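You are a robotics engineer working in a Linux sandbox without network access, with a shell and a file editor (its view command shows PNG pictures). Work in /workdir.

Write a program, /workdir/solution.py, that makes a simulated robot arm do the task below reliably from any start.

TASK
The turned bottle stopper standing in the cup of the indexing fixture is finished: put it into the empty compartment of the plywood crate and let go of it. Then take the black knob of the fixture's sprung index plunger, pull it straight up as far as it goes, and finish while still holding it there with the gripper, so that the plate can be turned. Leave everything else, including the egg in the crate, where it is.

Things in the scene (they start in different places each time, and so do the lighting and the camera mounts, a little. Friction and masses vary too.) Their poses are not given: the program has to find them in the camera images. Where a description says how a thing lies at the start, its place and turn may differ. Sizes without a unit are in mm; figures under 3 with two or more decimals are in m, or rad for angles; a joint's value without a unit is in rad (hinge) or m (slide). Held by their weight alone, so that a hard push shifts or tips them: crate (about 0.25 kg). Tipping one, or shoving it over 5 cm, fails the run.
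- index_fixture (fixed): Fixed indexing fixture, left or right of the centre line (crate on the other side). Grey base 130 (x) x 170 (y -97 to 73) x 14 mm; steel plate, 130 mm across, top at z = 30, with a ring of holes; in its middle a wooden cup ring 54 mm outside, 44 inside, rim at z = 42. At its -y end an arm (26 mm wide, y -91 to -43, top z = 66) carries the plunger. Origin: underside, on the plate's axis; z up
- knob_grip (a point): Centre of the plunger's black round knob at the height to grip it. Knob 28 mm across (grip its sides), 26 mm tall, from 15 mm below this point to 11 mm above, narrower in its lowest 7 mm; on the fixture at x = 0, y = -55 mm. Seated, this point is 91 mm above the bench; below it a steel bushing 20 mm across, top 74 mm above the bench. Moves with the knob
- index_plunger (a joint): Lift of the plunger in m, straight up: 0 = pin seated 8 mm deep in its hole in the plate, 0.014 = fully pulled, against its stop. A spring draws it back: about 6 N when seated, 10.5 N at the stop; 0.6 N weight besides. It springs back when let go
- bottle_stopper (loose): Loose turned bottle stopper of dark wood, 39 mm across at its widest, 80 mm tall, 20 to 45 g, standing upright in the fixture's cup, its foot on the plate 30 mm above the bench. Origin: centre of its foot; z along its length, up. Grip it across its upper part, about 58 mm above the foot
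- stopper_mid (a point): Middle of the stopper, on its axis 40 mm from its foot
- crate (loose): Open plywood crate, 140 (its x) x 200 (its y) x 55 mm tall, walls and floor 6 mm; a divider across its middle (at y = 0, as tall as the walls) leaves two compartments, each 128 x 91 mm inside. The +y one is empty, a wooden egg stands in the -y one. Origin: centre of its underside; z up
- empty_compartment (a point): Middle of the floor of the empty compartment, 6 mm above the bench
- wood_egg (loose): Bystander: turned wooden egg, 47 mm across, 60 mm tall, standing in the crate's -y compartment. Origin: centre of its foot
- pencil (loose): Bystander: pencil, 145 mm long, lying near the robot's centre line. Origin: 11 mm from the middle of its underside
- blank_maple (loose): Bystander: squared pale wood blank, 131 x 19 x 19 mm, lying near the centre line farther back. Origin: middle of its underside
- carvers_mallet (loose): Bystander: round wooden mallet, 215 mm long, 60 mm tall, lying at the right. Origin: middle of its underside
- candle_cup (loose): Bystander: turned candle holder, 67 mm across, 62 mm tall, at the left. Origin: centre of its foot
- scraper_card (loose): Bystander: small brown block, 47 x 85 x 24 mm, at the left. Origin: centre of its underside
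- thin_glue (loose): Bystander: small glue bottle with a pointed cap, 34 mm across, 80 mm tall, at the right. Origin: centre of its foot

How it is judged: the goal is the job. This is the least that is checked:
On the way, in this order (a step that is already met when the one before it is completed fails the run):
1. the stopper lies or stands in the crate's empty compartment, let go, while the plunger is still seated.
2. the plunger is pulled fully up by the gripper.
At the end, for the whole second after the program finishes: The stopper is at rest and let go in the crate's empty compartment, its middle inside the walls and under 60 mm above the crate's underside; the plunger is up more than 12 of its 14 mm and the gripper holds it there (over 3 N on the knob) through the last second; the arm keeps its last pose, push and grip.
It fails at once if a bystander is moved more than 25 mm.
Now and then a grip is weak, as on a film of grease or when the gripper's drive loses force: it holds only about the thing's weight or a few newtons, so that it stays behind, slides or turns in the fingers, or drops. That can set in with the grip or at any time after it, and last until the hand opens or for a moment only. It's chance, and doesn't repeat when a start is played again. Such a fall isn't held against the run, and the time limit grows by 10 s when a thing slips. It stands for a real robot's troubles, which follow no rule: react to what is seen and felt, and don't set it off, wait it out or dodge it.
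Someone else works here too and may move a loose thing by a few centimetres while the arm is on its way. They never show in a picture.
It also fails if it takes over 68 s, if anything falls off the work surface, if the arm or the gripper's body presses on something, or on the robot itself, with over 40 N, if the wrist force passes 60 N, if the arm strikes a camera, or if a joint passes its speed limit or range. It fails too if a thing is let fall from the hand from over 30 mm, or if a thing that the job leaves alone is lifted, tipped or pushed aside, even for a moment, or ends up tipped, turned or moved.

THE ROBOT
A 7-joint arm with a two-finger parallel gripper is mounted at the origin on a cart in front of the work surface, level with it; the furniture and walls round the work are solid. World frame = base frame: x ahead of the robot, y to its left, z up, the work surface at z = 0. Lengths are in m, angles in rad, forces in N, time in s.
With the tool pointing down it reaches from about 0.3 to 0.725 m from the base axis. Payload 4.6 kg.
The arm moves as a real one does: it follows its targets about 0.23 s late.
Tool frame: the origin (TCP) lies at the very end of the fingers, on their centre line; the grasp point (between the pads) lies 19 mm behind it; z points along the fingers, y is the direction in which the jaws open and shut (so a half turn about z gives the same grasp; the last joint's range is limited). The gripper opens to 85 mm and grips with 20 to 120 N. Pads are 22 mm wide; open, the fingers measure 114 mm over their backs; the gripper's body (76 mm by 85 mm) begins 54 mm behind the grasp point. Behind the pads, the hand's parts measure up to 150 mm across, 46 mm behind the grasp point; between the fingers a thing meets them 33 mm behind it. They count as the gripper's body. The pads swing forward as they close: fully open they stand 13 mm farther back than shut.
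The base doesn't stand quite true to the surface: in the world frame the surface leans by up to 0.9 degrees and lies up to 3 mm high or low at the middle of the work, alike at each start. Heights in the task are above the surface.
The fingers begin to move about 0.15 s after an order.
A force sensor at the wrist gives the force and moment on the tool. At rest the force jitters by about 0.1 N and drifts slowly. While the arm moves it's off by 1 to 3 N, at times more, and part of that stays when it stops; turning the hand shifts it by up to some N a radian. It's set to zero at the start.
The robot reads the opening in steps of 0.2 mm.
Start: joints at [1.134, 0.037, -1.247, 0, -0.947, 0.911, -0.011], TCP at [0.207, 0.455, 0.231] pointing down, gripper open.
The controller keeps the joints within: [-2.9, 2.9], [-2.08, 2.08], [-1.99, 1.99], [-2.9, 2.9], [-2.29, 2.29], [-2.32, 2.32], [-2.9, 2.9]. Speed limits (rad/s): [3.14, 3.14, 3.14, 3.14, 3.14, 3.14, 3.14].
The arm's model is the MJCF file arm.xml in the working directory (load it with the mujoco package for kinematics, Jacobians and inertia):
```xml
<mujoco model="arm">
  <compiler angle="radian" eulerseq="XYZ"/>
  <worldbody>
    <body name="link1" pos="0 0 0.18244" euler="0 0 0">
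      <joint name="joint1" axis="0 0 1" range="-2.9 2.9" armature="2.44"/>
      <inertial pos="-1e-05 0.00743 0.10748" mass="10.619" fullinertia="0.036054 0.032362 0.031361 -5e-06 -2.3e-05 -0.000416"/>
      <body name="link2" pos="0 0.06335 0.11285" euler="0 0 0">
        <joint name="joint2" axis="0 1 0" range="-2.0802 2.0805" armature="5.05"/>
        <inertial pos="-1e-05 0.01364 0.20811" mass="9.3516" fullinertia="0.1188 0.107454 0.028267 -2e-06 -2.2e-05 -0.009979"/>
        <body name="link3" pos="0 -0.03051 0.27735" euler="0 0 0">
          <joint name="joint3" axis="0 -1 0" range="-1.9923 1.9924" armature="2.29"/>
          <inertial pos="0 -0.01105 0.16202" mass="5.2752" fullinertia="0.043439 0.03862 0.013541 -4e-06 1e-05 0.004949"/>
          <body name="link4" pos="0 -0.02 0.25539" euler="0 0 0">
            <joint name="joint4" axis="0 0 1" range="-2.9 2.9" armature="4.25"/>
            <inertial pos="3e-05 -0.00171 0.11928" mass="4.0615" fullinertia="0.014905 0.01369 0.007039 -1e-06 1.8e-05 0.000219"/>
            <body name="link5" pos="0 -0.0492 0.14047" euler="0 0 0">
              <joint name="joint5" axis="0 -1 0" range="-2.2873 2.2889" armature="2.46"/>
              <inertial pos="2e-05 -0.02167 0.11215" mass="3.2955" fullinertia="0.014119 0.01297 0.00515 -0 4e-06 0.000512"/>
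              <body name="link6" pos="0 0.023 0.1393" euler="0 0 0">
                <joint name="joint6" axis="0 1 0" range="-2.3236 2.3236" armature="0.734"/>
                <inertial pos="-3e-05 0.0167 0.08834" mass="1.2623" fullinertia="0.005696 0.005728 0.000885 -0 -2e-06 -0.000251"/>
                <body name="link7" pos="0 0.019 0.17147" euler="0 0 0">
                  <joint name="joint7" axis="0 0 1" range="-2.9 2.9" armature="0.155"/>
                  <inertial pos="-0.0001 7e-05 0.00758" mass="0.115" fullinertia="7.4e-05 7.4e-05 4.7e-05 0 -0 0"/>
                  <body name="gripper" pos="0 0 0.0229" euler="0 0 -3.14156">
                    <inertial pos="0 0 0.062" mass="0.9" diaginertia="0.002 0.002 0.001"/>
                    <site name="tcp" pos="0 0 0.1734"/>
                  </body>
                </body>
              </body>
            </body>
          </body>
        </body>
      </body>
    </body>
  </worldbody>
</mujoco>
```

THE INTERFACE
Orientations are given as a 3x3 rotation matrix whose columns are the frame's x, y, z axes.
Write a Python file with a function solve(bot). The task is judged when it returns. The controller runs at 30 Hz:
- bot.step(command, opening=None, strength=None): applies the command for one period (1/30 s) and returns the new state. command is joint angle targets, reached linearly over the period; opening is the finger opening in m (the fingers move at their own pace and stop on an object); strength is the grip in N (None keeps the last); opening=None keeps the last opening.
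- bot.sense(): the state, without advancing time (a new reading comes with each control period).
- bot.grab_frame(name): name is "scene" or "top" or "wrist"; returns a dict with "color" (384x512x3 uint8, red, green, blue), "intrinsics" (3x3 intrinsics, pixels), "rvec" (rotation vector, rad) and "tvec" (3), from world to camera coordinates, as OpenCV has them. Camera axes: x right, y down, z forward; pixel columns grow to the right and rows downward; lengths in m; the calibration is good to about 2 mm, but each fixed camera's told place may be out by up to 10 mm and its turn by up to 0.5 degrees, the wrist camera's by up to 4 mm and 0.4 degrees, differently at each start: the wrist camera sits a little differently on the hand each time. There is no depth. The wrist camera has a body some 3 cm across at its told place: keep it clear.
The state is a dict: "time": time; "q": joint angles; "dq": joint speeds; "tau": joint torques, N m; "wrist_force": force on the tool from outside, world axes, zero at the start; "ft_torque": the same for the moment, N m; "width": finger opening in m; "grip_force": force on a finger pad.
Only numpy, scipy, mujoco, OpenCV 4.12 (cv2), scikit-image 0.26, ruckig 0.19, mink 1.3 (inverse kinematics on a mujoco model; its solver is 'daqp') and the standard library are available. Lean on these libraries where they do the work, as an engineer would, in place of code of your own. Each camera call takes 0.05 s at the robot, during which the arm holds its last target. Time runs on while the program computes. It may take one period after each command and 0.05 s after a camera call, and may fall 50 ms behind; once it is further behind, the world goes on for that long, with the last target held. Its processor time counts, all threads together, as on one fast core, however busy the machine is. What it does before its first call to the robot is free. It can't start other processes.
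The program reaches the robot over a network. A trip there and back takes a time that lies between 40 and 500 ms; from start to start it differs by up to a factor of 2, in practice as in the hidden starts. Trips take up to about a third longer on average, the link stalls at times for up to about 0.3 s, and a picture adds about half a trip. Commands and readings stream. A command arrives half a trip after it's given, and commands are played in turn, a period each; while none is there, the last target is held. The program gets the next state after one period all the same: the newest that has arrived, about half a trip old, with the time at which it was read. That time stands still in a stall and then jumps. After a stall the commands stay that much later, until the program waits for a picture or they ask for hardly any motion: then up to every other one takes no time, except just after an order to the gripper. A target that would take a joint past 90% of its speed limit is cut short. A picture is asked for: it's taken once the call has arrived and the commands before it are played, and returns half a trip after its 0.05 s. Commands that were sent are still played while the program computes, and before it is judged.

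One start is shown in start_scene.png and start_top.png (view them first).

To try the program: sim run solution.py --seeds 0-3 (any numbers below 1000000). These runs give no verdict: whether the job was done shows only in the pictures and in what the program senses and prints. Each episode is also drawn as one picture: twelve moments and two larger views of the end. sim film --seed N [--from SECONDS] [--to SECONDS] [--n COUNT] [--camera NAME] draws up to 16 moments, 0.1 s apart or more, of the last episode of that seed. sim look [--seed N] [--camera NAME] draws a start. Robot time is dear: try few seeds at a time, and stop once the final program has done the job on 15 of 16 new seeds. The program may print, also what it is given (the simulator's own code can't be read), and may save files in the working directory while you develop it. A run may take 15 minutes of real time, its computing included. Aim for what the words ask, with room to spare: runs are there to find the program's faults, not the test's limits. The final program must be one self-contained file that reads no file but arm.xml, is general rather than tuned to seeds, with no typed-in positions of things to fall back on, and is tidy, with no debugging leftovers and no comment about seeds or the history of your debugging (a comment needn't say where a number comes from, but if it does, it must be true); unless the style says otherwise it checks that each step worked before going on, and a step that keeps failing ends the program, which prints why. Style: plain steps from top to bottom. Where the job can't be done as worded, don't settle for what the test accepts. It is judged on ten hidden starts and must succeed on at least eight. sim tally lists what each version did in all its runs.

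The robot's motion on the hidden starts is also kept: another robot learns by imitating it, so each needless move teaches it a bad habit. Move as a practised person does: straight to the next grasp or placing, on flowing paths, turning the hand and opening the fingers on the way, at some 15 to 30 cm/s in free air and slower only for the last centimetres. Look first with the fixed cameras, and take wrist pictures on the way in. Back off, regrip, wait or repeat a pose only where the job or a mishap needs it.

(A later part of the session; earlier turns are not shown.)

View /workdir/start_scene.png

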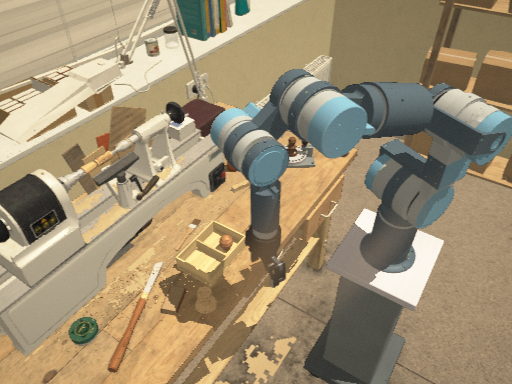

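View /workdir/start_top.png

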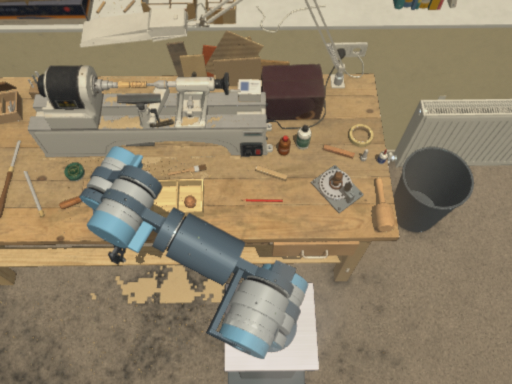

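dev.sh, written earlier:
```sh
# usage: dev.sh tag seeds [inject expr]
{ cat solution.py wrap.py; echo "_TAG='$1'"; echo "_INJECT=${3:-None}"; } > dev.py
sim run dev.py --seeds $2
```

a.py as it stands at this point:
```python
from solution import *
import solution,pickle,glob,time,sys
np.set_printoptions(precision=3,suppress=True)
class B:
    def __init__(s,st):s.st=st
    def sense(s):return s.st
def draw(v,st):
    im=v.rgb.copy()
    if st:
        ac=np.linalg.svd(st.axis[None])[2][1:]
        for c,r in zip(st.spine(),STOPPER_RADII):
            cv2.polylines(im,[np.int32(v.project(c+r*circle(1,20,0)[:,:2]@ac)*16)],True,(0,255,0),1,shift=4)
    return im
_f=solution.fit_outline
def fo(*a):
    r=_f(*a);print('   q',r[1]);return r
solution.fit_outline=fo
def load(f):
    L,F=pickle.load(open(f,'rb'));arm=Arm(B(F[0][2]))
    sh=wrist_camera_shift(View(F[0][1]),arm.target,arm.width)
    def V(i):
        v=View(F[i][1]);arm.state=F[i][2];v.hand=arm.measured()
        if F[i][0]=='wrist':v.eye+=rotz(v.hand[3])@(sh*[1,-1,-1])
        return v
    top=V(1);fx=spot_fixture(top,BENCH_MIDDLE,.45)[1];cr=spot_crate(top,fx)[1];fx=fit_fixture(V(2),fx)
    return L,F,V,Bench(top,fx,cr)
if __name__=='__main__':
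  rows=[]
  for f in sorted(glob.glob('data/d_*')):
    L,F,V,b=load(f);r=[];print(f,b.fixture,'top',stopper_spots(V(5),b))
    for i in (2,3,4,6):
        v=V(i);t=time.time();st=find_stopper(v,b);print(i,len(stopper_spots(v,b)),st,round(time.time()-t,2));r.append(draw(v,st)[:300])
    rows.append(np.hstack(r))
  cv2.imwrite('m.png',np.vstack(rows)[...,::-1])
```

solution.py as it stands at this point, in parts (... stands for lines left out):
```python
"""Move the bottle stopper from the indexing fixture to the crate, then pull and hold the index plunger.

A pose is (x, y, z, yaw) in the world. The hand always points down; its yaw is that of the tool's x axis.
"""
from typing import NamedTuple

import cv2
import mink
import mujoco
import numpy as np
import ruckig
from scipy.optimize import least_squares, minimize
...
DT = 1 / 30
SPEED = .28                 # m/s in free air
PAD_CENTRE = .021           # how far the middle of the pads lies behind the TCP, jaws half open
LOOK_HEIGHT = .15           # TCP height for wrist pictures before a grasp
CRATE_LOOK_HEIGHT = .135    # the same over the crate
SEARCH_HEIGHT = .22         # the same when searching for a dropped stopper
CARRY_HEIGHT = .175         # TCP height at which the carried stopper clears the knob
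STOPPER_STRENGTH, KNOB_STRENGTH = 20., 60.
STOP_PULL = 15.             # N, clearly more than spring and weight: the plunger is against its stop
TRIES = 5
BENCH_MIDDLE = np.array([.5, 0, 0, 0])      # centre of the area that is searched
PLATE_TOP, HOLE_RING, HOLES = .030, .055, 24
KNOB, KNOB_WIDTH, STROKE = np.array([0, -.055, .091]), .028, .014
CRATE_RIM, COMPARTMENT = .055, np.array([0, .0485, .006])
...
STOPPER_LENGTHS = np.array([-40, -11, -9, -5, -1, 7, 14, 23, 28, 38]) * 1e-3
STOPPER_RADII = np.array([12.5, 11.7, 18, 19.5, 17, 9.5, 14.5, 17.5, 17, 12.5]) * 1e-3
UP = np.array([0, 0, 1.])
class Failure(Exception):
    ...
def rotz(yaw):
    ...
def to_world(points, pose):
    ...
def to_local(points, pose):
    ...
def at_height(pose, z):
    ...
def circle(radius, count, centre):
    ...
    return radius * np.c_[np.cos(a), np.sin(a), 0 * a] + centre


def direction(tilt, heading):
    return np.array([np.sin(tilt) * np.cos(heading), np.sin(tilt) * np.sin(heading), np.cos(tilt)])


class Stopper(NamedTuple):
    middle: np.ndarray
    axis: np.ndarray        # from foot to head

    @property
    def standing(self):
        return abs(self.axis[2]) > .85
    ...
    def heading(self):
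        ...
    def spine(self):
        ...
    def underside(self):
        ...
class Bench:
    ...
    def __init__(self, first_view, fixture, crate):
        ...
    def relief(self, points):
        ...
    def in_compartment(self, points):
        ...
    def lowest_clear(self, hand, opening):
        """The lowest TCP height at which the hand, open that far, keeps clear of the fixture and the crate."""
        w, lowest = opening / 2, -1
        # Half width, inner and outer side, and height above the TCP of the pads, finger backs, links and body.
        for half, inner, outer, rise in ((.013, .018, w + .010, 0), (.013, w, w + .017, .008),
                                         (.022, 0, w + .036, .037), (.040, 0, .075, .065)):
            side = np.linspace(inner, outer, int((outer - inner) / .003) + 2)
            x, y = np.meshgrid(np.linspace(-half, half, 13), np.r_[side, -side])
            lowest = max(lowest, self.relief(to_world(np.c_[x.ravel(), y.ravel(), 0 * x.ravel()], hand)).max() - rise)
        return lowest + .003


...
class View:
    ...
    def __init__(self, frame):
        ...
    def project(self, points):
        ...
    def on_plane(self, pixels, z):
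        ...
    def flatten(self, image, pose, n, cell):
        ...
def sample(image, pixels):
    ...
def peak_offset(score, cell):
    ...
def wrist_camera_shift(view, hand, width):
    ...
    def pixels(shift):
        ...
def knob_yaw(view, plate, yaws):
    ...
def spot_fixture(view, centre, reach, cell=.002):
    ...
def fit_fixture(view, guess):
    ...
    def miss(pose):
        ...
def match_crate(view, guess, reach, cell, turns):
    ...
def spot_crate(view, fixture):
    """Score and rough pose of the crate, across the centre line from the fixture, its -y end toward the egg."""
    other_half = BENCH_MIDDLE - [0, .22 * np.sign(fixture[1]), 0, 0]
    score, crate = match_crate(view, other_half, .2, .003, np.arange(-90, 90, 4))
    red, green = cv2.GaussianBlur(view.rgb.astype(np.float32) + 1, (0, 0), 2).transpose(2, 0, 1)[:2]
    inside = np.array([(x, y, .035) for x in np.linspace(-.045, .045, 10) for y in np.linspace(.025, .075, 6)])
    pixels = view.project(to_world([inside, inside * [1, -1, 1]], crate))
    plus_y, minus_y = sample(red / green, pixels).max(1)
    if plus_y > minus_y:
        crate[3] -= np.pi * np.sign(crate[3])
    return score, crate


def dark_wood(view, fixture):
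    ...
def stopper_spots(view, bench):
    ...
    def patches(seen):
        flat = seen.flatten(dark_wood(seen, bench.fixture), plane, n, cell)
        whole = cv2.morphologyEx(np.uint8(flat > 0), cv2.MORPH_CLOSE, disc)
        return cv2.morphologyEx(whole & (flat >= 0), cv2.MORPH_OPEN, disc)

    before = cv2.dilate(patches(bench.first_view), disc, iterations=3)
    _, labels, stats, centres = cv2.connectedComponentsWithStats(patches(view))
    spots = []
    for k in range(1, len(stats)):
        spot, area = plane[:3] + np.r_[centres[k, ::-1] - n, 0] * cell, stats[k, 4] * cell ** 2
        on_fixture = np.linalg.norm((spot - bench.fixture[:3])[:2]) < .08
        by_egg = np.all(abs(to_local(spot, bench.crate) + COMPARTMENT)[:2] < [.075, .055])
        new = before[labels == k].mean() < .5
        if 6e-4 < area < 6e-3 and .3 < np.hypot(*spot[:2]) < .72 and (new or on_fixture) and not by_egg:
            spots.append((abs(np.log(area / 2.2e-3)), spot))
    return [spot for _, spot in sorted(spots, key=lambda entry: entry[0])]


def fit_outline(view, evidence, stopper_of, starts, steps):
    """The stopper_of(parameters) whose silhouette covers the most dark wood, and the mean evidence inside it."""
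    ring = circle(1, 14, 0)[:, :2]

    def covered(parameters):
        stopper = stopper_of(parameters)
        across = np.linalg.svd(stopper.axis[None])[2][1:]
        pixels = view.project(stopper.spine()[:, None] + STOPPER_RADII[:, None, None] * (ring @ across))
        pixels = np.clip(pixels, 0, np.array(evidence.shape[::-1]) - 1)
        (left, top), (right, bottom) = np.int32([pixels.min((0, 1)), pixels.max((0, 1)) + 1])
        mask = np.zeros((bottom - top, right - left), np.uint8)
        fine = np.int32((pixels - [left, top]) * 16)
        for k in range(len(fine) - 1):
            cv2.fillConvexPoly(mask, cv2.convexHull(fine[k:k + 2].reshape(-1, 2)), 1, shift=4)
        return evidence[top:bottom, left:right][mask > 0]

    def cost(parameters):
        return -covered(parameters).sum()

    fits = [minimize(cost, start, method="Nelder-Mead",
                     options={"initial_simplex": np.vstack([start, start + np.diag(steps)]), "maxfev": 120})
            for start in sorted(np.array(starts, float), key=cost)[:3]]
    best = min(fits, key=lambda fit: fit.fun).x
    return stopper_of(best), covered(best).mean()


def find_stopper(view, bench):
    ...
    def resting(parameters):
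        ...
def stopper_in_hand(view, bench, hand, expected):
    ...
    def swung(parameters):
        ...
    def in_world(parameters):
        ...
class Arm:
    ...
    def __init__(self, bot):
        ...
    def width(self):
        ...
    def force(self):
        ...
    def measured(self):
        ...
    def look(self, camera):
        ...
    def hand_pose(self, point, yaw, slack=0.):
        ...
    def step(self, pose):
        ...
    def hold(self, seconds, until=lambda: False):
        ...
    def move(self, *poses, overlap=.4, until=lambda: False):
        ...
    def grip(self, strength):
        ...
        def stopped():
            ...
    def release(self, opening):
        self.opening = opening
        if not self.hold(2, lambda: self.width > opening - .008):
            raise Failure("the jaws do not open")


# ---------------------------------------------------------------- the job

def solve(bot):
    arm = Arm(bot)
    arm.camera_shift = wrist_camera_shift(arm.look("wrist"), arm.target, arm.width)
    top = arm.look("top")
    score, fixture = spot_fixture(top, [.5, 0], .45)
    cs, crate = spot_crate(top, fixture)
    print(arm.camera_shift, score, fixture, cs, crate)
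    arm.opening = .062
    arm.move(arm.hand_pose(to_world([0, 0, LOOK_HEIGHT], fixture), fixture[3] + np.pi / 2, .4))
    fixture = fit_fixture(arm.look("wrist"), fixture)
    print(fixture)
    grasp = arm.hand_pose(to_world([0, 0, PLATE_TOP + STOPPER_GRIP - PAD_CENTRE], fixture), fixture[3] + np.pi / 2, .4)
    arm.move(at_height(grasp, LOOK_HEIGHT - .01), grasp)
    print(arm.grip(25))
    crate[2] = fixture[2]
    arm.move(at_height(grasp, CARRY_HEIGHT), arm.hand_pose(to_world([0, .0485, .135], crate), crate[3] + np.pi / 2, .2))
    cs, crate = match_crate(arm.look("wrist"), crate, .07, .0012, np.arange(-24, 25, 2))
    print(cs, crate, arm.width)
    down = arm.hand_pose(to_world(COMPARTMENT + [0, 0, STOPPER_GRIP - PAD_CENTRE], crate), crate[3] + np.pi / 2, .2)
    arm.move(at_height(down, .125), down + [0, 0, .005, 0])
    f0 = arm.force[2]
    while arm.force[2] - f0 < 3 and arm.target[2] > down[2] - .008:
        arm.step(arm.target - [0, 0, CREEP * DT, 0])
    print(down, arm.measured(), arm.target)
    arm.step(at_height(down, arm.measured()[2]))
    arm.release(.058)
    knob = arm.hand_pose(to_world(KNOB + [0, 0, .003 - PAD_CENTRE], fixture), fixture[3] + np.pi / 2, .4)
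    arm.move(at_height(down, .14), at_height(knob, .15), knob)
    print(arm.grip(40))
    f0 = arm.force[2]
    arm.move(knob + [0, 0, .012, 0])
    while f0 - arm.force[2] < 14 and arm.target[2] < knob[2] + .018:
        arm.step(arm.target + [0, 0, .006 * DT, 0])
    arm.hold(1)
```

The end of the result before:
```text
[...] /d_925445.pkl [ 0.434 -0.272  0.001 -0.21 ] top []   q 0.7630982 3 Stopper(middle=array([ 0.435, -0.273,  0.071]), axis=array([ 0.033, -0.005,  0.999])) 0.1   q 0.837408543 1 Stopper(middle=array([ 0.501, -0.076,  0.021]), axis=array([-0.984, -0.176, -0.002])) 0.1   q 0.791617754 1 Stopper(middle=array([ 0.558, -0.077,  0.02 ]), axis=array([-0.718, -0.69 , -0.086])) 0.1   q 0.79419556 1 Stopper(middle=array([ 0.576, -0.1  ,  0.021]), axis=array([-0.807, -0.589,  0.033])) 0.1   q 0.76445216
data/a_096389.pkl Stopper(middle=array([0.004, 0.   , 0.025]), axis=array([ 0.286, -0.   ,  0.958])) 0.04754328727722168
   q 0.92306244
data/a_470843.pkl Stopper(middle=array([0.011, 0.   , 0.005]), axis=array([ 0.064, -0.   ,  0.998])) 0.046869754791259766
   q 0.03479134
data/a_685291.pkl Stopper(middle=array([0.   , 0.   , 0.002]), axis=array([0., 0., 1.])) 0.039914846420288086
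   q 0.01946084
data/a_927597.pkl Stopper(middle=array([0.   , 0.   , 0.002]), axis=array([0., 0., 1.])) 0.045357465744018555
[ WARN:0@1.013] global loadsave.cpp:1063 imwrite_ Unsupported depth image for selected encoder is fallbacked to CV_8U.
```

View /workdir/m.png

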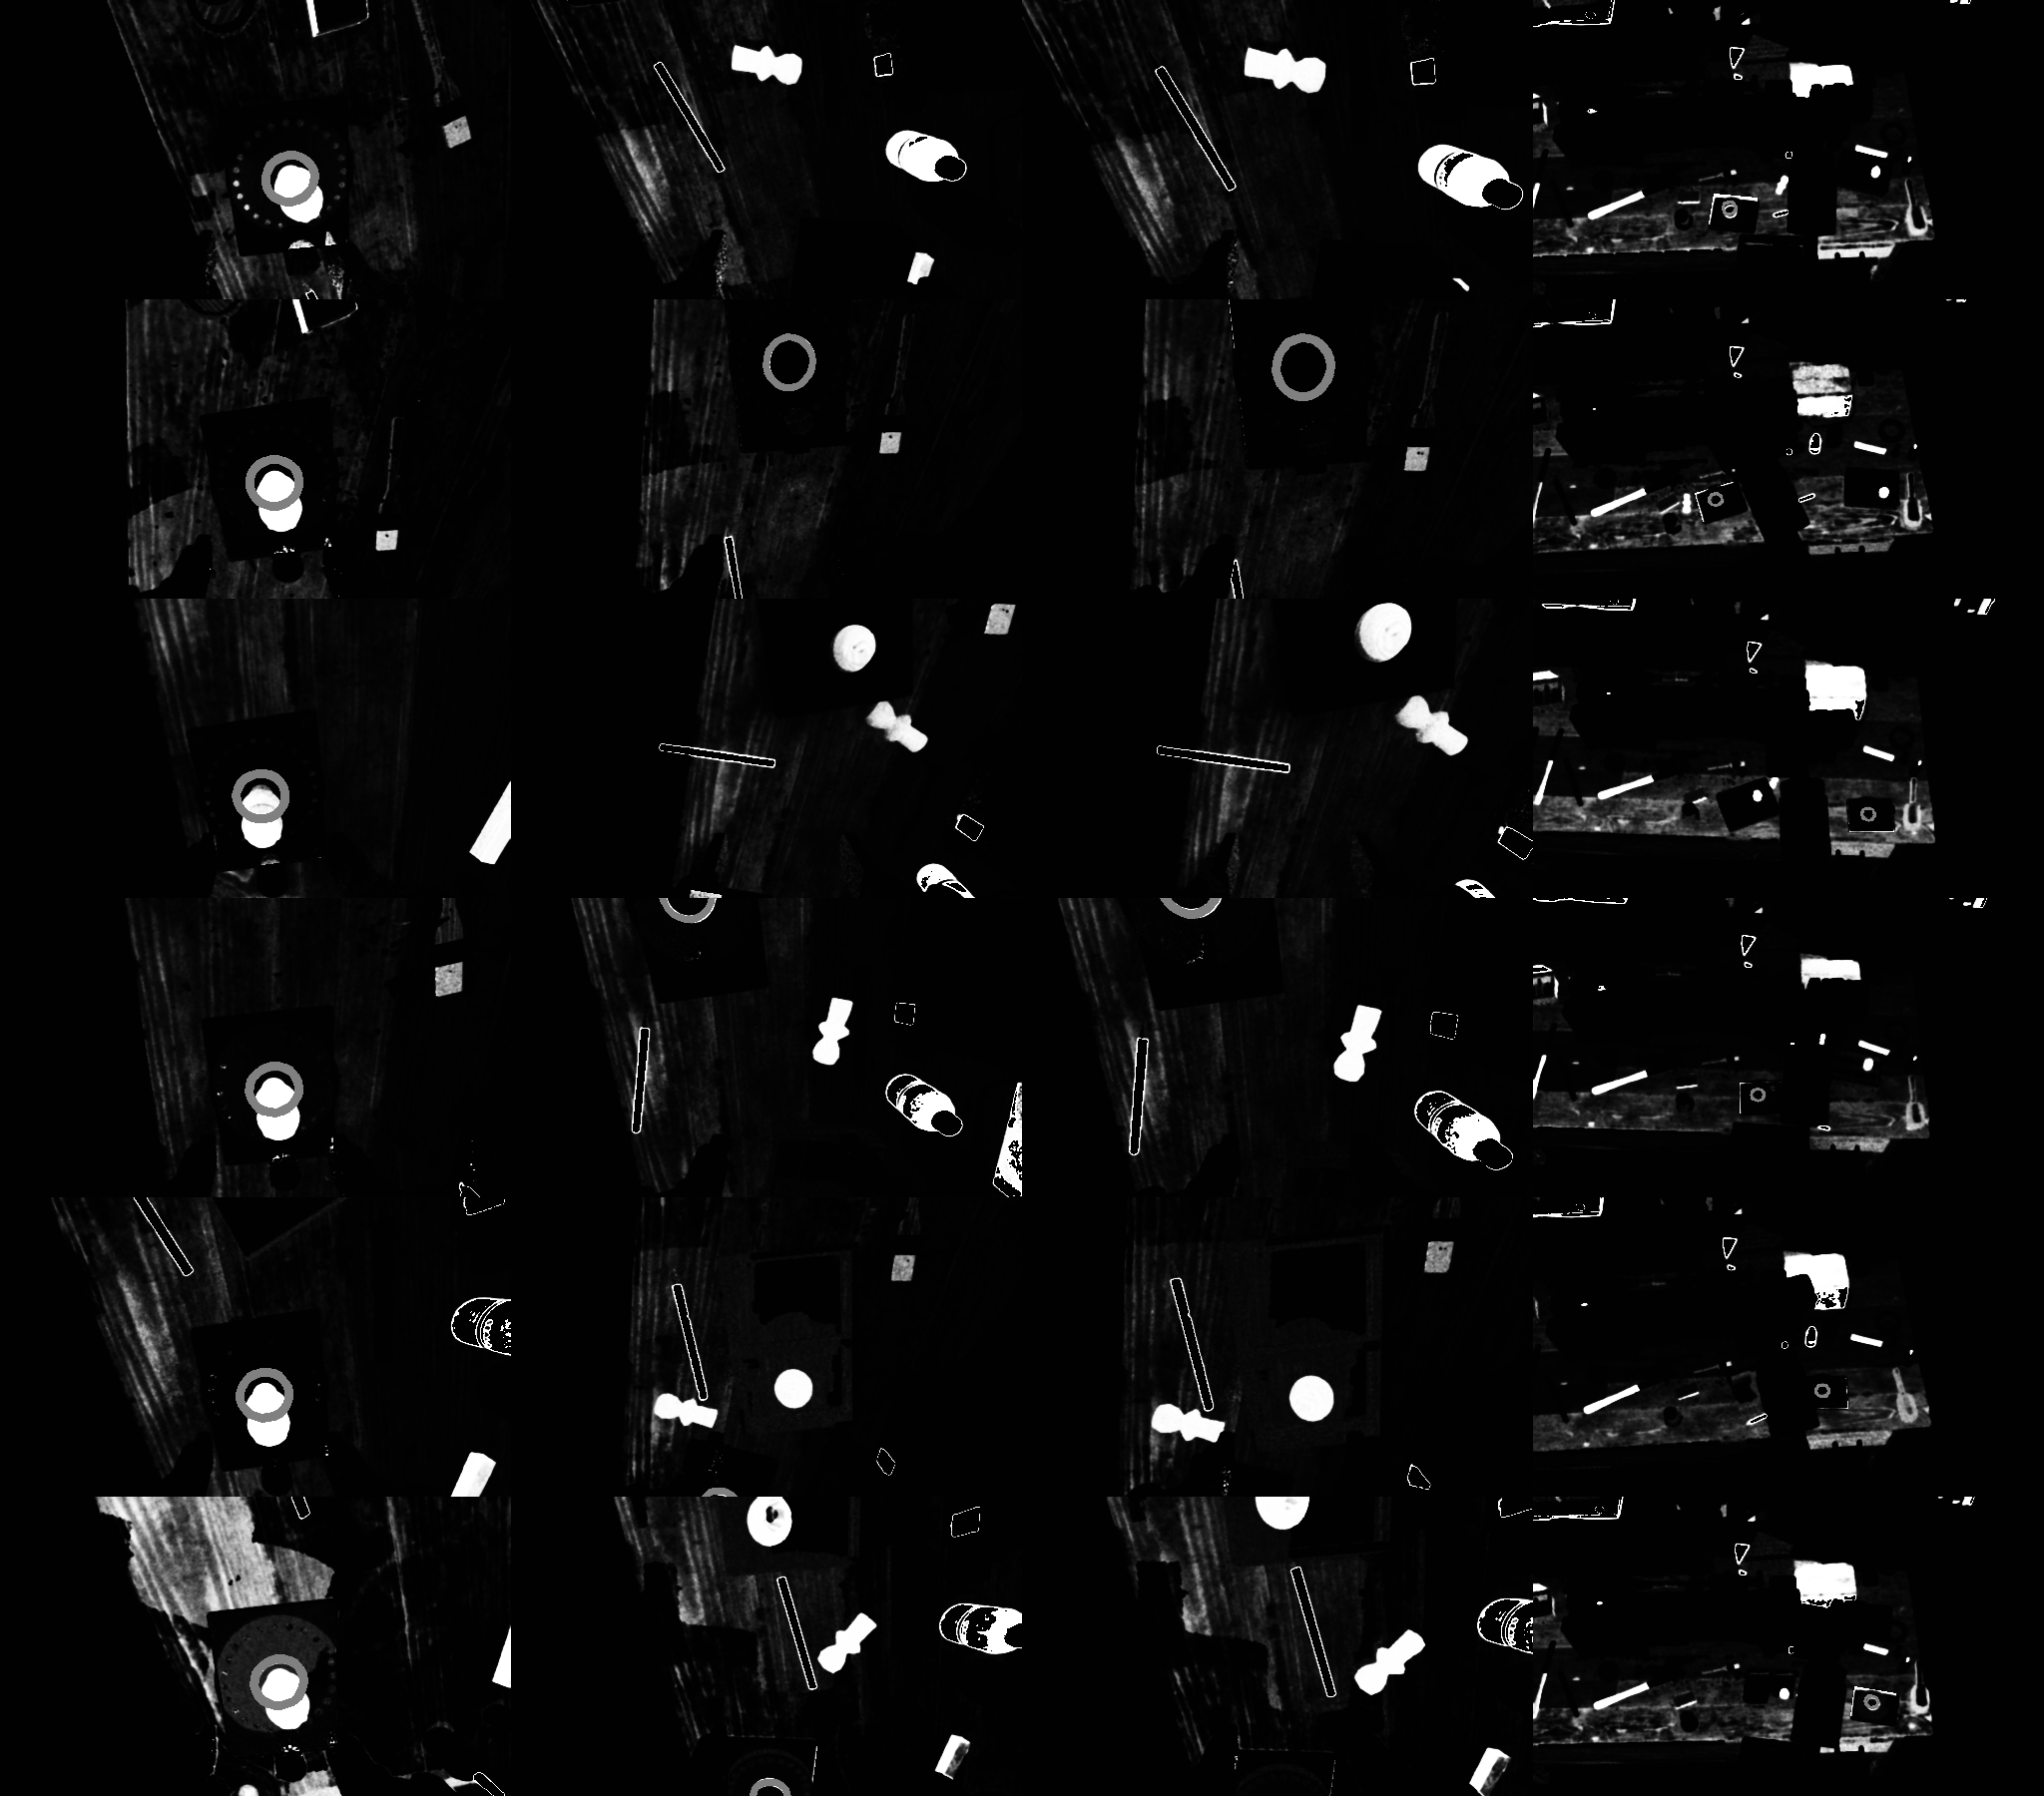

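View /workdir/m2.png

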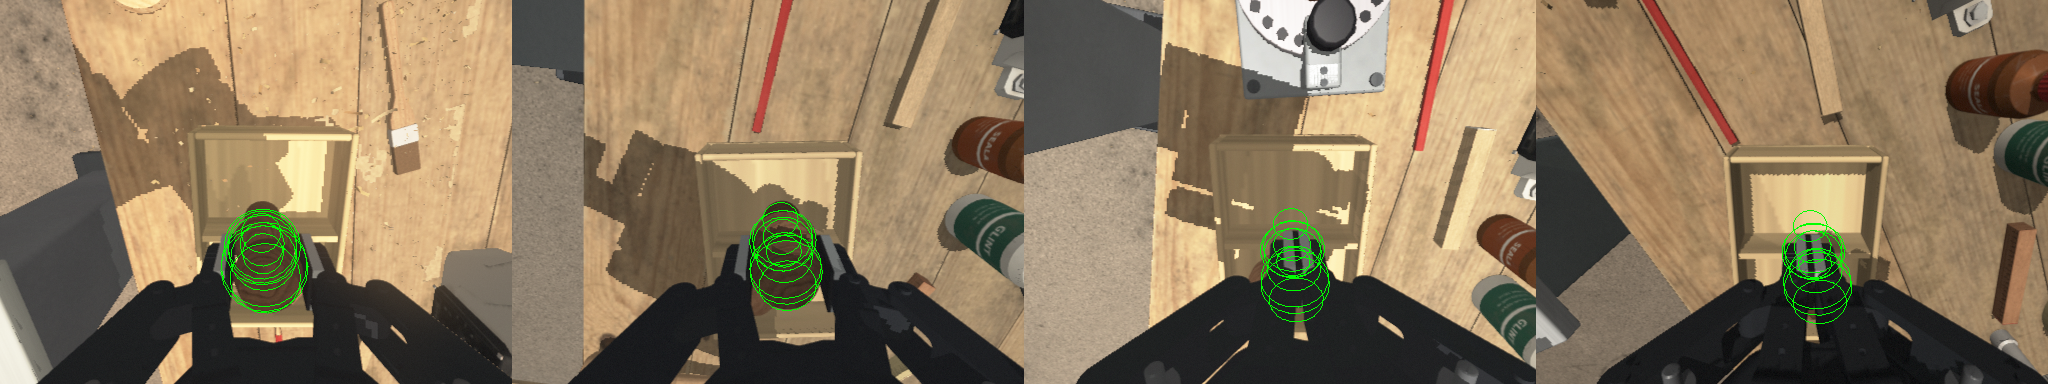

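```bash
cd /workdir; python - <<'E'
s=open('solution.py').read()
s=s.replace("from typing import NamedTuple","from collections import deque\nfrom typing import NamedTuple")
s=s.replace("        w, lowest = opening / 2, -1\n","        w, lowest = opening / 2, self.fixture[2] + .008     # passes over the pencil\n")
s=s.replace("        return lowest + .003\n","        return lowest + .003 - pad_setback(opening - .016)\n")
s=s.replace("height above the TCP of the pads","height above the tips of the pads")
s=s.replace('''class Stopper(NamedTuple):''','''def pad_setback(width):
    """How far the finger tips stand behind the TCP at that opening."""
    return .013 * (width / .085) ** 2.5


class Stopper(NamedTuple):''')
s=s.replace("and .3 < np.hypot(*spot[:2]) < .72 and","and spot[0] > .32 and np.hypot(*spot[:2]) < .72 and")
a=s.index("def fit_outline")
s=s[:a]+'''def silhouette(view, stopper, evidence):
    """The part of the evidence around the stopper, and the mask of the stopper in it."""
    ring = circle(1, 14, 0)[:, :2] @ np.linalg.svd(stopper.axis[None])[2][1:]
    pixels = view.project(stopper.spine()[:, None] + STOPPER_RADII[:, None, None] * ring)
    pixels = np.clip(pixels, 0, np.array(evidence.shape[::-1]) - 1)
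    (left, top), (right, bottom) = np.int32([np.maximum(pixels.min((0, 1)) - 6, 0), pixels.max((0, 1)) + 7])
    patch = evidence[top:bottom, left:right]
    mask, fine = np.zeros(patch.shape, np.uint8), np.int32((pixels - [left, top]) * 16)
    for k in range(len(fine) - 1):
        cv2.fillConvexPoly(mask, cv2.convexHull(fine[k:k + 2].reshape(-1, 2)), 1, shift=4)
    return patch, mask > 0


def find_stopper(view, bench):
    """The resting stopper whose silhouette best fits the dark wood in a wrist picture, or None."""
    evidence = dark_wood(view, bench.fixture)

    def resting(parameters):
        x, y, tilt, heading = parameters
        level = Stopper(np.array([x, y, 0]), direction(tilt, heading))
        return level._replace(middle=np.array([x, y, np.max(bench.relief(level.spine()) - level.underside())]))

    def cost(parameters):
        patch, mask = silhouette(view, resting(parameters), evidence)
        return -patch[mask].sum()

    for spot in stopper_spots(view, bench)[:4]:
        starts = [np.r_[view.on_plane([view.project(spot)], ground + height)[0, :2], tilt, heading]
                  for ground in (0, PLATE_TOP)
                  for tilt, height, count in ((0, .04, 2), (.7, .035, 6), (np.pi / 2, .019, 16), (np.pi, .04, 1))
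                  for heading in np.arange(count) * 2 * np.pi / count]
        simplex = np.vstack([np.zeros(4), np.diag([.005, .005, .15, .25])])
        fits = [minimize(cost, start, method="Nelder-Mead", options={"initial_simplex": start + simplex, "maxfev": 110})
                for start in sorted(starts, key=cost)[:3]]
        stopper = resting(min(fits, key=lambda fit: fit.fun).x)
        patch, mask = silhouette(view, stopper, evidence)
        if patch[mask].mean() - patch[~mask].mean() > 1:
            return stopper
    return None


# ---------------------------------------------------------------- moving

class Arm:
    """The robot, driven by poses of its downward-pointing hand."""

    def __init__(self, bot):
        self.bot = bot
        self.model = mujoco.MjModel.from_xml_path("arm.xml")
        self.data = mujoco.MjData(self.model)
        self.config = mink.Configuration(self.model)
        self.reach = mink.FrameTask("tcp", "site", position_cost=1., orientation_cost=.3)
        self.posture = mink.PostureTask(self.model, cost=np.array([0, 1, 1, 10, 1, 1, 0]) * 1e-3)
        self.limits = [mink.ConfigurationLimit(self.model)]
        self.state = bot.sense()
        self.config.update(self.state["q"])
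        self.posture.set_target(self.state["q"])
        self.target = self.measured()
        self.opening = self.strength = None
        self.camera_shift = np.zeros(3)
        self.recent_forces, self.free_force = deque([0.], 5), 0.
        self.gripped_width, self.slipped = 0., False

    def width(self):
        return self.state["width"]

    def push(self):
        """Upward force on the hand since the last tare()."""
        return self.state["wrist_force"][2] - self.free_force

    def tare(self):
        self.free_force = np.mean(self.recent_forces)

    def weak(self):
        return self.state["grip_force"] < .5 * self.strength

    def empty(self):
        return self.width() < .015

    def measured(self):
        q = self.data.qpos[:] = self.state["q"]
        mujoco.mj_kinematics(self.model, self.data)
        x_axis, turn = self.data.site_xmat[0][::3], q[0] - q[6]
        return np.r_[self.data.site_xpos[0], turn + np.angle((x_axis[0] + 1j * x_axis[1]) * np.exp(-1j * turn))]

    def look(self, camera):
        view = View(self.bot.grab_frame(camera))
        self.state = self.bot.sense()
        if camera == "wrist":
            view.eye += rotz(self.target[3]) @ (self.camera_shift * [1, -1, -1])
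        return view

    def hand_pose(self, point, yaw, slack=0.):
        """The pose at point with that yaw or its half turn: the nearer one that keeps the camera over the work."""
        bearing = np.arctan2(point[1], point[0])
        wanted = yaw + np.pi * np.arange(-4, 5)
        yaws = np.clip(wanted, bearing - 2.75, bearing + 2.75)
        yaws = yaws[abs(yaws - wanted) <= slack]
        camera_too_far = np.maximum(point[0] + .085 * np.cos(yaws) - .66, 0)
        return np.r_[point, yaws[np.argmin(abs(yaws - self.target[3]) + 100 * camera_too_far)]]

    def step(self, pose):
        self.target = np.array(pose, float)
        turn = mink.SO3.from_matrix(rotz(pose[3]) * [1, -1, -1])
        self.reach.set_target(mink.SE3.from_rotation_and_translation(turn, self.target[:3]))
        for _ in range(2):
            velocity = mink.solve_ik(self.config, [self.reach, self.posture], DT, "daqp", limits=self.limits)
            self.config.integrate_inplace(velocity, DT)
        self.state = self.bot.step(self.config.q, self.opening, self.strength)
        self.recent_forces.append(self.state["wrist_force"][2])
        if self.opening == 0 and (self.weak() or abs(self.width() - self.gripped_width) > .0008):
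            self.slipped = True

    def hold(self, seconds, until=lambda: False):
        """Stay for some seconds, or return True as soon as until() holds."""
        for _ in range(round(seconds / DT)):
            if until():
                return True
            self.step(self.target)
        return until()

    def move(self, *poses, until=lambda: False):
        """Flow through the poses, each straight leg starting while the last one brakes.

        Brakes early and returns True if until() holds on the way.
        """
        origin, legs, end = self.target, [], 0
        for change in np.diff([origin, *poses], axis=0):
            length = max(np.linalg.norm(change[:3]), .2 * abs(change[3]), 1e-4)
            ask, timing = ruckig.InputParameter(1), ruckig.Trajectory(1)
            ask.target_position = [length]
            ask.max_velocity, ask.max_acceleration, ask.max_jerk = [SPEED], [.9], [6.]
            ruckig.Ruckig(1).calculate(ask, timing)
            start = end - min(.4, .5 * timing.duration, .7 * legs[-1][1].duration) if legs else 0
            legs.append((start, timing, change / length))
            end = start + timing.duration
        clock, rate = 0, 1
        while clock < end and rate > 0:
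            if rate < 1 or until():
                rate -= .125
            clock += rate * DT
            self.step(origin + sum(timing.at_time(np.clip(clock - start, 0, timing.duration))[0][0] * unit
                                   for start, timing, unit in legs))
        return rate < 1

    def feel_down(self, lowest, lead, until=lambda: False):
        """Sink to the lowest height, or return True on a touch. The target's lead on the hand bounds the force."""
        for _ in range(round(8 / DT)):
            height = self.measured()[2]
            if self.push() > 3:
                self.step(at_height(self.target, height + .0005))
                return True
            if height < lowest + .001 or until():
                break
            self.step(at_height(self.target, min(self.target[2], max(height - lead, lowest))))
        return False

    def grip(self, strength):
        """Shut the jaws until they stop, rising a little as the pads swing forward."""
        self.opening, self.strength = 0., strength
        widths, pose = [self.width()], self.target
        for k in range(round(2 / DT)):
            self.step(pose + [0, 0, min(k, 8) / 8 * .0015, 0])
            widths.append(self.width())
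            if self.width() > widths[0] - .001:
                self.tare()
            elif len(widths) > 3 and widths[-3] - self.width() < .0004:
                break
        self.gripped_width, self.slipped = self.width(), False

    def release(self, opening):
        self.opening, wide_enough = opening, min(self.width() + .006, opening - .002)
        if not self.hold(2, lambda: self.width() > wide_enough):
            raise Failure("the jaws do not open")


# ---------------------------------------------------------------- the steps

def over_fixture(arm, fixture, point):
    """The hand pose at a point of the fixture, the jaws across the line from the cup to the knob."""
    return arm.hand_pose(to_world(point, fixture), fixture[3] + np.pi / 2, slack=.4)


def survey(arm):
    """Check the wrist camera's mount, and find the fixture and the crate roughly with the fixed cameras."""
    arm.camera_shift = wrist_camera_shift(arm.look("wrist"), arm.target, arm.width())
    top = arm.look("top")
    score, fixture = spot_fixture(top, BENCH_MIDDLE, .45)
    if score < .025:
        score, fixture = max((score, fixture), spot_fixture(arm.look("scene"), BENCH_MIDDLE, .45), key=lambda s: s[0])
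    return Bench(top, fixture, spot_crate(top, fixture))


def approach_fixture(arm, bench):
    """Go over the cup, measure the fixture from there and return the picture."""
    for _ in range(TRIES):
        arm.opening = .062
        arm.move(over_fixture(arm, bench.fixture, LOOK_HEIGHT * UP))
        view = arm.look("wrist")
        fixture = fit_fixture(view, bench.fixture)
        if fixture is not None:
            bench.fixture, bench.crate[2] = fixture, fixture[2]
            return view
        arm.move(at_height(arm.target, SEARCH_HEIGHT))
        _, bench.fixture = spot_fixture(arm.look("wrist"), bench.fixture, .3)
    raise Failure("the fixture cannot be found")


def plan_grasp(arm, bench, stopper):
    """Hand pose and opening of the first grasp on the stopper for which the fingers have room."""
    if stopper.standing:
        upright = abs(stopper.axis[2]) > .97
        yaw, turns = (arm.target[3], (0, .3, -.3, .6, -.6, 1, -1, 1.5)) if upright else (stopper.heading, (0, .4, -.4))
        grasps = [(.018 * np.sign(stopper.axis[2]), yaw + turn, .062) for turn in turns]
    else:
        # Across the neck, the collar, the head, the head askew or the foot, else end to end.
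        grasps = [(along, stopper.heading + turn, opening) for along, turn, opening in (
            (.008, 0, .056), (-.005, 0, .054), (.023, 0, .050), (.023, .45, .050), (.023, -.45, .050),
            (-.027, 0, .042), (0, np.pi / 2, .085))]
    for least_depth in (.005, -.004):
        for along, yaw, opening in grasps:
            point = stopper.middle + along * stopper.axis
            hand = arm.hand_pose(point - PAD_CENTRE * UP, yaw)
            hand[2] = max(hand[2], bench.lowest_clear(hand, opening))
            if point[2] - hand[2] > least_depth:
                return hand, opening
    raise Failure("the stopper lies where the fingers have no room")


def placing_pose(arm, bench, held, opening):
    """The hand pose that rests the held stopper mid-compartment; a lying one goes along the longer side."""
    yaw = bench.crate[3] + (np.pi / 2 if held.standing else -held.heading)
    floor = to_world(COMPARTMENT, bench.crate)
    hand = arm.hand_pose(floor, yaw, slack=.2 if held.standing else 0)
    hand[:3] -= rotz(hand[3]) @ np.r_[held.middle[:2], held.underside().min()]
    return at_height(hand, max(hand[2], bench.lowest_clear(hand, opening)))


def pick_and_carry(arm, bench, stopper):
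    """Grip the stopper and take it over the crate. Returns how it sits in the hand, or None if it was lost."""
    grasp, opening = plan_grasp(arm, bench, stopper)
    unseen_things = bench.fixture[2] + .028     # below this a finger may land on something beside the stopper
    arm.opening = opening
    arm.tare()
    arm.move(at_height(grasp, min(arm.target[2], LOOK_HEIGHT) - .01), at_height(grasp, max(grasp[2], unseen_things)))
    if grasp[2] < unseen_things and arm.feel_down(grasp[2], lead=.003):
        grasp[2] = arm.target[2] + .003
        arm.move(grasp)

    for _ in range(TRIES):
        arm.grip(STOPPER_STRENGTH)
        hand = arm.measured()
        held = Stopper(to_local(stopper.middle, hand) * [1, 0, 1], stopper.axis @ rotz(hand[3]))
        over_crate = at_height(placing_pose(arm, bench, held, opening), CRATE_LOOK_HEIGHT)
        stopped = arm.move(at_height(grasp, CARRY_HEIGHT), over_crate,
                           until=lambda: arm.empty() or (arm.weak() and arm.target[2] < grasp[2] + .02))
        if arm.empty():
            return None
        if not stopped:
            return held
        arm.opening = opening       # the grip gave way as the lift began: take hold afresh
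        arm.move(grasp)
        arm.release(opening)
    raise Failure("the grip on the stopper keeps failing")


def locate_crate(arm, bench, held):
    """Measure the crate from above it, as it may have been moved."""
    for _ in range(TRIES):
        score, crate = match_crate(arm.look("wrist"), bench.crate, .08, .0012, np.arange(-24, 25, 2))
        if score > .35:
            bench.crate = crate
            return
        arm.move(at_height(arm.target, SEARCH_HEIGHT))
        _, bench.crate = match_crate(arm.look("wrist"), bench.crate, .2, .002, np.arange(-45, 46, 3))
        arm.move(at_height(placing_pose(arm, bench, held, .05), CRATE_LOOK_HEIGHT))
    raise Failure("the crate cannot be found")


def set_down(arm, bench, held):
    """Lower the stopper into the empty compartment until it touches, and let go. False if it was lost."""
    opening = min(arm.gripped_width + (.022 if held.standing else .012), .085)
    for _ in range(TRIES):
        locate_crate(arm, bench, held)
        rest = placing_pose(arm, bench, held, opening)
        # After a slip, or if held off its middle, the stopper may hang lower than it was gripped.
        unsure = arm.slipped or abs(held.middle[0]) > .015
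        margin = .035 if unsure else 0 if held.standing else .004
        arm.tare()
        stopped = arm.move(at_height(rest, arm.target[2] - .01), rest + [0, 0, margin, 0],
                           until=lambda: arm.empty() or arm.push() > 8 or arm.slipped > unsure)
        arm.feel_down(rest[2] - .004, lead=.003 if unsure or stopped else .0015, until=arm.empty)
        if arm.empty():
            return False
        if arm.measured()[2] < rest[2] + .04:
            arm.release(opening)
            return True
        arm.move(at_height(rest, CRATE_LOOK_HEIGHT))
    raise Failure("something keeps the stopper from going into the compartment")


def search_stopper(arm, bench):
    """Find the lost stopper: from where the hand is, else where the top camera suggests, else along its way."""
    def look():
        view = arm.look("wrist")
        score, crate = match_crate(view, bench.crate, .06, .0015, np.arange(-20, 21, 2))
        if score > .42:
            bench.crate = crate
        return find_stopper(view, bench)

    if arm.target[2] < LOOK_HEIGHT - .02:
        arm.move(at_height(arm.target, LOOK_HEIGHT))
    arm.opening = .062
    arm.step(arm.target)
    stopper = look()
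    if stopper is None:
        way = [bench.fixture[:3], (bench.fixture[:3] + bench.crate[:3]) / 2, bench.crate[:3]]
        way.sort(key=lambda point: np.linalg.norm(point - arm.target[:3]))
        for point in [*stopper_spots(arm.look("top"), bench)[:2], *way]:
            arm.move(arm.hand_pose(np.r_[point[:2], SEARCH_HEIGHT], np.pi / 2, slack=.5))
            stopper = look() or None
            if stopper is not None:
                break
        else:
            raise Failure("the dropped stopper cannot be found")

    # Unless it is in the cup, it may still be rolling: follow it until two pictures agree.
    for _ in range(2 * TRIES):
        if stopper.standing and np.linalg.norm((stopper.middle - bench.fixture[:3])[:2]) < .02:
            return stopper
        if not bench.in_compartment(stopper.middle):
            arm.move(arm.hand_pose(np.r_[stopper.middle[:2], LOOK_HEIGHT], stopper.heading))
        before, stopper = stopper, look()
        if stopper is None:
            return None
        if np.linalg.norm(stopper.middle - before.middle) < .003:
            return stopper
    raise Failure("the dropped stopper does not come to rest")


def put_stopper_in_crate(arm, bench, view):
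    stopper = find_stopper(view, bench)
    for _ in range(TRIES):
        if stopper is not None:
            if bench.in_compartment(stopper.middle) and stopper.middle[2] < bench.crate[2] + CRATE_RIM:
                return
            held = pick_and_carry(arm, bench, stopper)
            if held is not None and set_down(arm, bench, held):
                return
            print("The stopper slipped out of the hand.")
        stopper = search_stopper(arm, bench)
    raise Failure("the stopper keeps getting lost")


def pull_to_stop(arm):
    """Pull the gripped knob straight up. True once the stop is felt and held, False if the knob slips."""
    seated = arm.measured()

    def lift():
        return arm.measured()[2] - seated[2]

    if arm.move(seated + [0, 0, STROKE + .001, 0], until=arm.weak):
        return False
    while -arm.push() < STOP_PULL or lift() < STROKE - .002:
        if arm.weak() or -arm.push() > 40 or arm.target[2] > seated[2] + STROKE + .008:
            return False
        arm.step(at_height(arm.target, max(arm.target[2], min(arm.target[2] + .004 * DT, seated[2] + lift() + .005))))
    return not arm.hold(.3, until=lambda: arm.weak() or -arm.push() < STOP_PULL - 2)


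def pull_plunger(arm, bench):
    grip_point = KNOB + (.002 - PAD_CENTRE) * UP
    knob = over_fixture(arm, bench.fixture, grip_point)
    arm.move(at_height(arm.target, max(arm.target[2], .14)), at_height(knob, .15), knob)
    for _ in range(TRIES):
        arm.grip(KNOB_STRENGTH)
        on_knob = abs(arm.width() - KNOB_WIDTH) < .005
        if on_knob and pull_to_stop(arm):
            return
        print("The knob slipped." if on_knob else "The jaws missed the knob.")
        arm.release(.05)
        if on_knob:
            arm.move(knob)
        else:
            arm.move(at_height(knob, LOOK_HEIGHT))
            approach_fixture(arm, bench)
            knob = over_fixture(arm, bench.fixture, grip_point)
            arm.move(at_height(knob, LOOK_HEIGHT), knob)
    raise Failure("the plunger cannot be held at its stop")


def solve(bot):
    arm = Arm(bot)
    try:
        bench = survey(arm)
        view = approach_fixture(arm, bench)
        put_stopper_in_crate(arm, bench, view)
        pull_plunger(arm, bench)
    except Failure as reason:
        print(f"Gave up: {reason}.")
    else:
        print("The stopper is in the crate and the plunger is held at its stop.")
'''
s=s.replace("stopper = look() or None","stopper = look()")
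s=s.replace('"""Score and rough pose of the crate, across','"""Rough pose of the crate, across').replace("    score, crate = match_crate(view, other_half","    _, crate = match_crate(view, other_half").replace("np.sign(crate[3])\n    return score, crate","np.sign(crate[3])\n    return crate")
s=s.replace("crate[3] -= np.pi * np.sign(crate[3])","crate[3] -= np.copysign(np.pi, crate[3])")
s=s.replace('''        arm.step(at_height(arm.target, max(arm.target[2], min(arm.target[2] + .004 * DT, seated[2] + lift() + .005))))''','''        arm.step(arm.target + [0, 0, .004 * DT, 0])''')
open('solution.py','w').write(s)
w=open('wrap.py').read()
w=w.replace("def solve(bot):","""def _trace(name):
    f=globals()[name]
    def g(*a,**k):
        r=f(*a,**k); print('  %.2f'%_B[0].sense()['time'],name,str(r).replace('array','').replace('np.float32','') if not isinstance(r,(View,Bench)) else ''); return r
    globals()[name]=g
_B=[]
for _n in 'match_crate fit_fixture find_stopper plan_grasp pick_and_carry set_down pull_to_stop'.split(): _trace(_n)
def solve(bot):
    _B[:]=[bot]""").replace("""        _p.dump(""","""        r=b.L[-1][2]; print('end force',r['wrist_force'],r['width'],r['grip_force'])
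        _p.dump(""")
open('wrap.py','w').write(w)
E
sed -i 's/spot_crate(top,fx)\[1\]/spot_crate(top,fx)/; /^_f=/,/^solution.fit_outline/d' a.py; python a.py | cut -c1-120; bash dev.sh b 10-13 | grep -v drawn
```

```text
seed 10: ran (14.55 s, 0.28 s of it while the program computed)
  peaks (forces smoothed over 0.04 s; joint_speed as a share of its limit): {'wrist_N': 45.87, 'joint_speed': 0.4}
  printed:
      0.41 match_crate ((0.7377964), ([ 0.4996, -0.2674,  0.    ,  0.3142]))
      2.48 fit_fixture [ 0.4321  0.1789  0.0005 -0.4359]
      2.60 find_stopper Stopper(middle=([0.4345, 0.1789, 0.0708]), axis=([ 0.0261, -0.0022,  0.9997]))
      2.60 plan_grasp (([0.435 , 0.1789, 0.0678, 1.0996]), 0.062)
      6.33 pick_and_carry Stopper(middle=([-0.0004,  0.    ,  0.0011]), axis=([ 0.0099, -0.0242,  0.9997]))
      6.83 match_crate ((0.36957365), ([ 0.5042, -0.2658,  0.0005,  0.3491]))
      8.78 set_down True
      13.12 pull_to_stop True
    The stopper is in the crate and the plunger is held at its stop.
    log b_050448
    end force [ 11.8072  -0.6457 -40.248 ] 0.02607 61.27596717327833
seed 11: ran (18.13 s, 0.28 s of it while the program computed)
  peaks (forces smoothed over 0.04 s; joint_speed as a share of its limit): {'wrist_N': 53.73, 'joint_speed': 0.47}
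  printed:
      0.39 match_crate ((0.6364235), ([ 0.4705, -0.221 ,  0.    , -0.384 ]))
      2.08 fit_fixture [ 0.4578  0.3128 -0.0002 -0.2438]
      2.20 find_stopper Stopper(middle=([0.4612, 0.3036, 0.066 ]), axis=([-0.1452,  0.7246,  0.6737]))
      2.20 plan_grasp (([0.46  , 0.3094, 0.0504, 1.7686]), 0.056)
      7.90 pick_and_carry Stopper(middle=([-0.006 ,  0.    ,  0.0152]), axis=([ 0.739 , -0.    ,  0.6737]))
      8.28 match_crate ((0.8666445), ([ 0.4916, -0.2231, -0.0002, -0.384 ]))
      11.97 set_down True
      16.74 pull_to_stop True
    The stopper is in the crate and the plunger is held at its stop.
    log b_448594
    end force [ 10.6176   6.1969 -46.0794] 0.025905 61.59059077268466
seed 12: ran (16.7 s, 0.28 s of it while the program computed)
  peaks (forces smoothed over 0.04 s; joint_speed as a share of its limit): {'wrist_N': 34.56, 'joint_speed': 0.24}
  printed:
      0.35 match_crate ((0.77801347), ([ 0.4786,  0.1672,  0.    , -0.384 ]))
      3.89 fit_fixture [ 0.5059 -0.2588 -0.0003 -0.5438]
      4.00 find_stopper Stopper(middle=([ 0.5057, -0.261 ,  0.0698]), axis=([ 0.0103, -0.001 ,  0.9999]))
      4.00 plan_grasp (([ 0.5058, -0.261 ,  0.0668,  0.9425]), 0.062)
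      7.97 pick_and_carry Stopper(middle=([-0.0002,  0.    ,  0.001 ]), axis=([ 0.0053, -0.0089,  0.9999]))
      8.19 match_crate ((0.46122682), ([ 0.4798,  0.1667, -0.0003, -0.384 ]))
      10.19 set_down True
      15.32 pull_to_stop True
    The stopper is in the crate and the plunger is held at its stop.
    log b_346138
    end force [ 10.141   -0.1953 -30.1233] 0.02607 60.67348463810049
seed 13: ran (14.22 s, 0.28 s of it while the program computed)
  peaks (forces smoothed over 0.04 s; joint_speed as a share of its limit): {'wrist_N': 48.44, 'joint_speed': 0.25}
  printed:
      0.42 match_crate ((0.5930009), ([ 0.5539, -0.2547,  0.    , -0.384 ]))
      2.83 fit_fixture [ 0.5016  0.0872 -0.0001 -0.006 ]
      2.95 find_stopper Stopper(middle=([0.5023, 0.0857, 0.0701]), axis=([0.0113, 0.0009, 0.9999]))
      2.95 plan_grasp (([0.5025, 0.0858, 0.0671, 1.4661]), 0.062)
      6.42 pick_and_carry Stopper(middle=([-0.0001,  0.    ,  0.0012]), axis=([ 0.002 , -0.0111,  0.9999]))
      6.67 match_crate ((0.4067726), ([ 0.5437, -0.2545, -0.0001, -0.384 ]))
      8.85 set_down True
      12.81 pull_to_stop True
    The stopper is in the crate and the plunger is held at its stop.
    log b_734413
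    end force [ 13.9715  -0.6779 -42.1874] 0.02607 61.36675860034302
4 run
Traceback (most recent call last):
  File "/workdir/a.py", line 26, in <module>
    L,F,V,b=load(f);r=[];print(f,b.fixture,'top',stopper_spots(V(5),b))
            ~~~~^^^
  File "/workdir/a.py", line 16, in load
    sh=wrist_camera_shift(View(F[0][1]),arm.target,arm.width)
  File "/workdir/solution.py", line 172, in wrist_camera_shift
    w = width / 2
        ~~~~~~^~~
TypeError: unsupported operand type(s) for /: 'method' and 'int'
```

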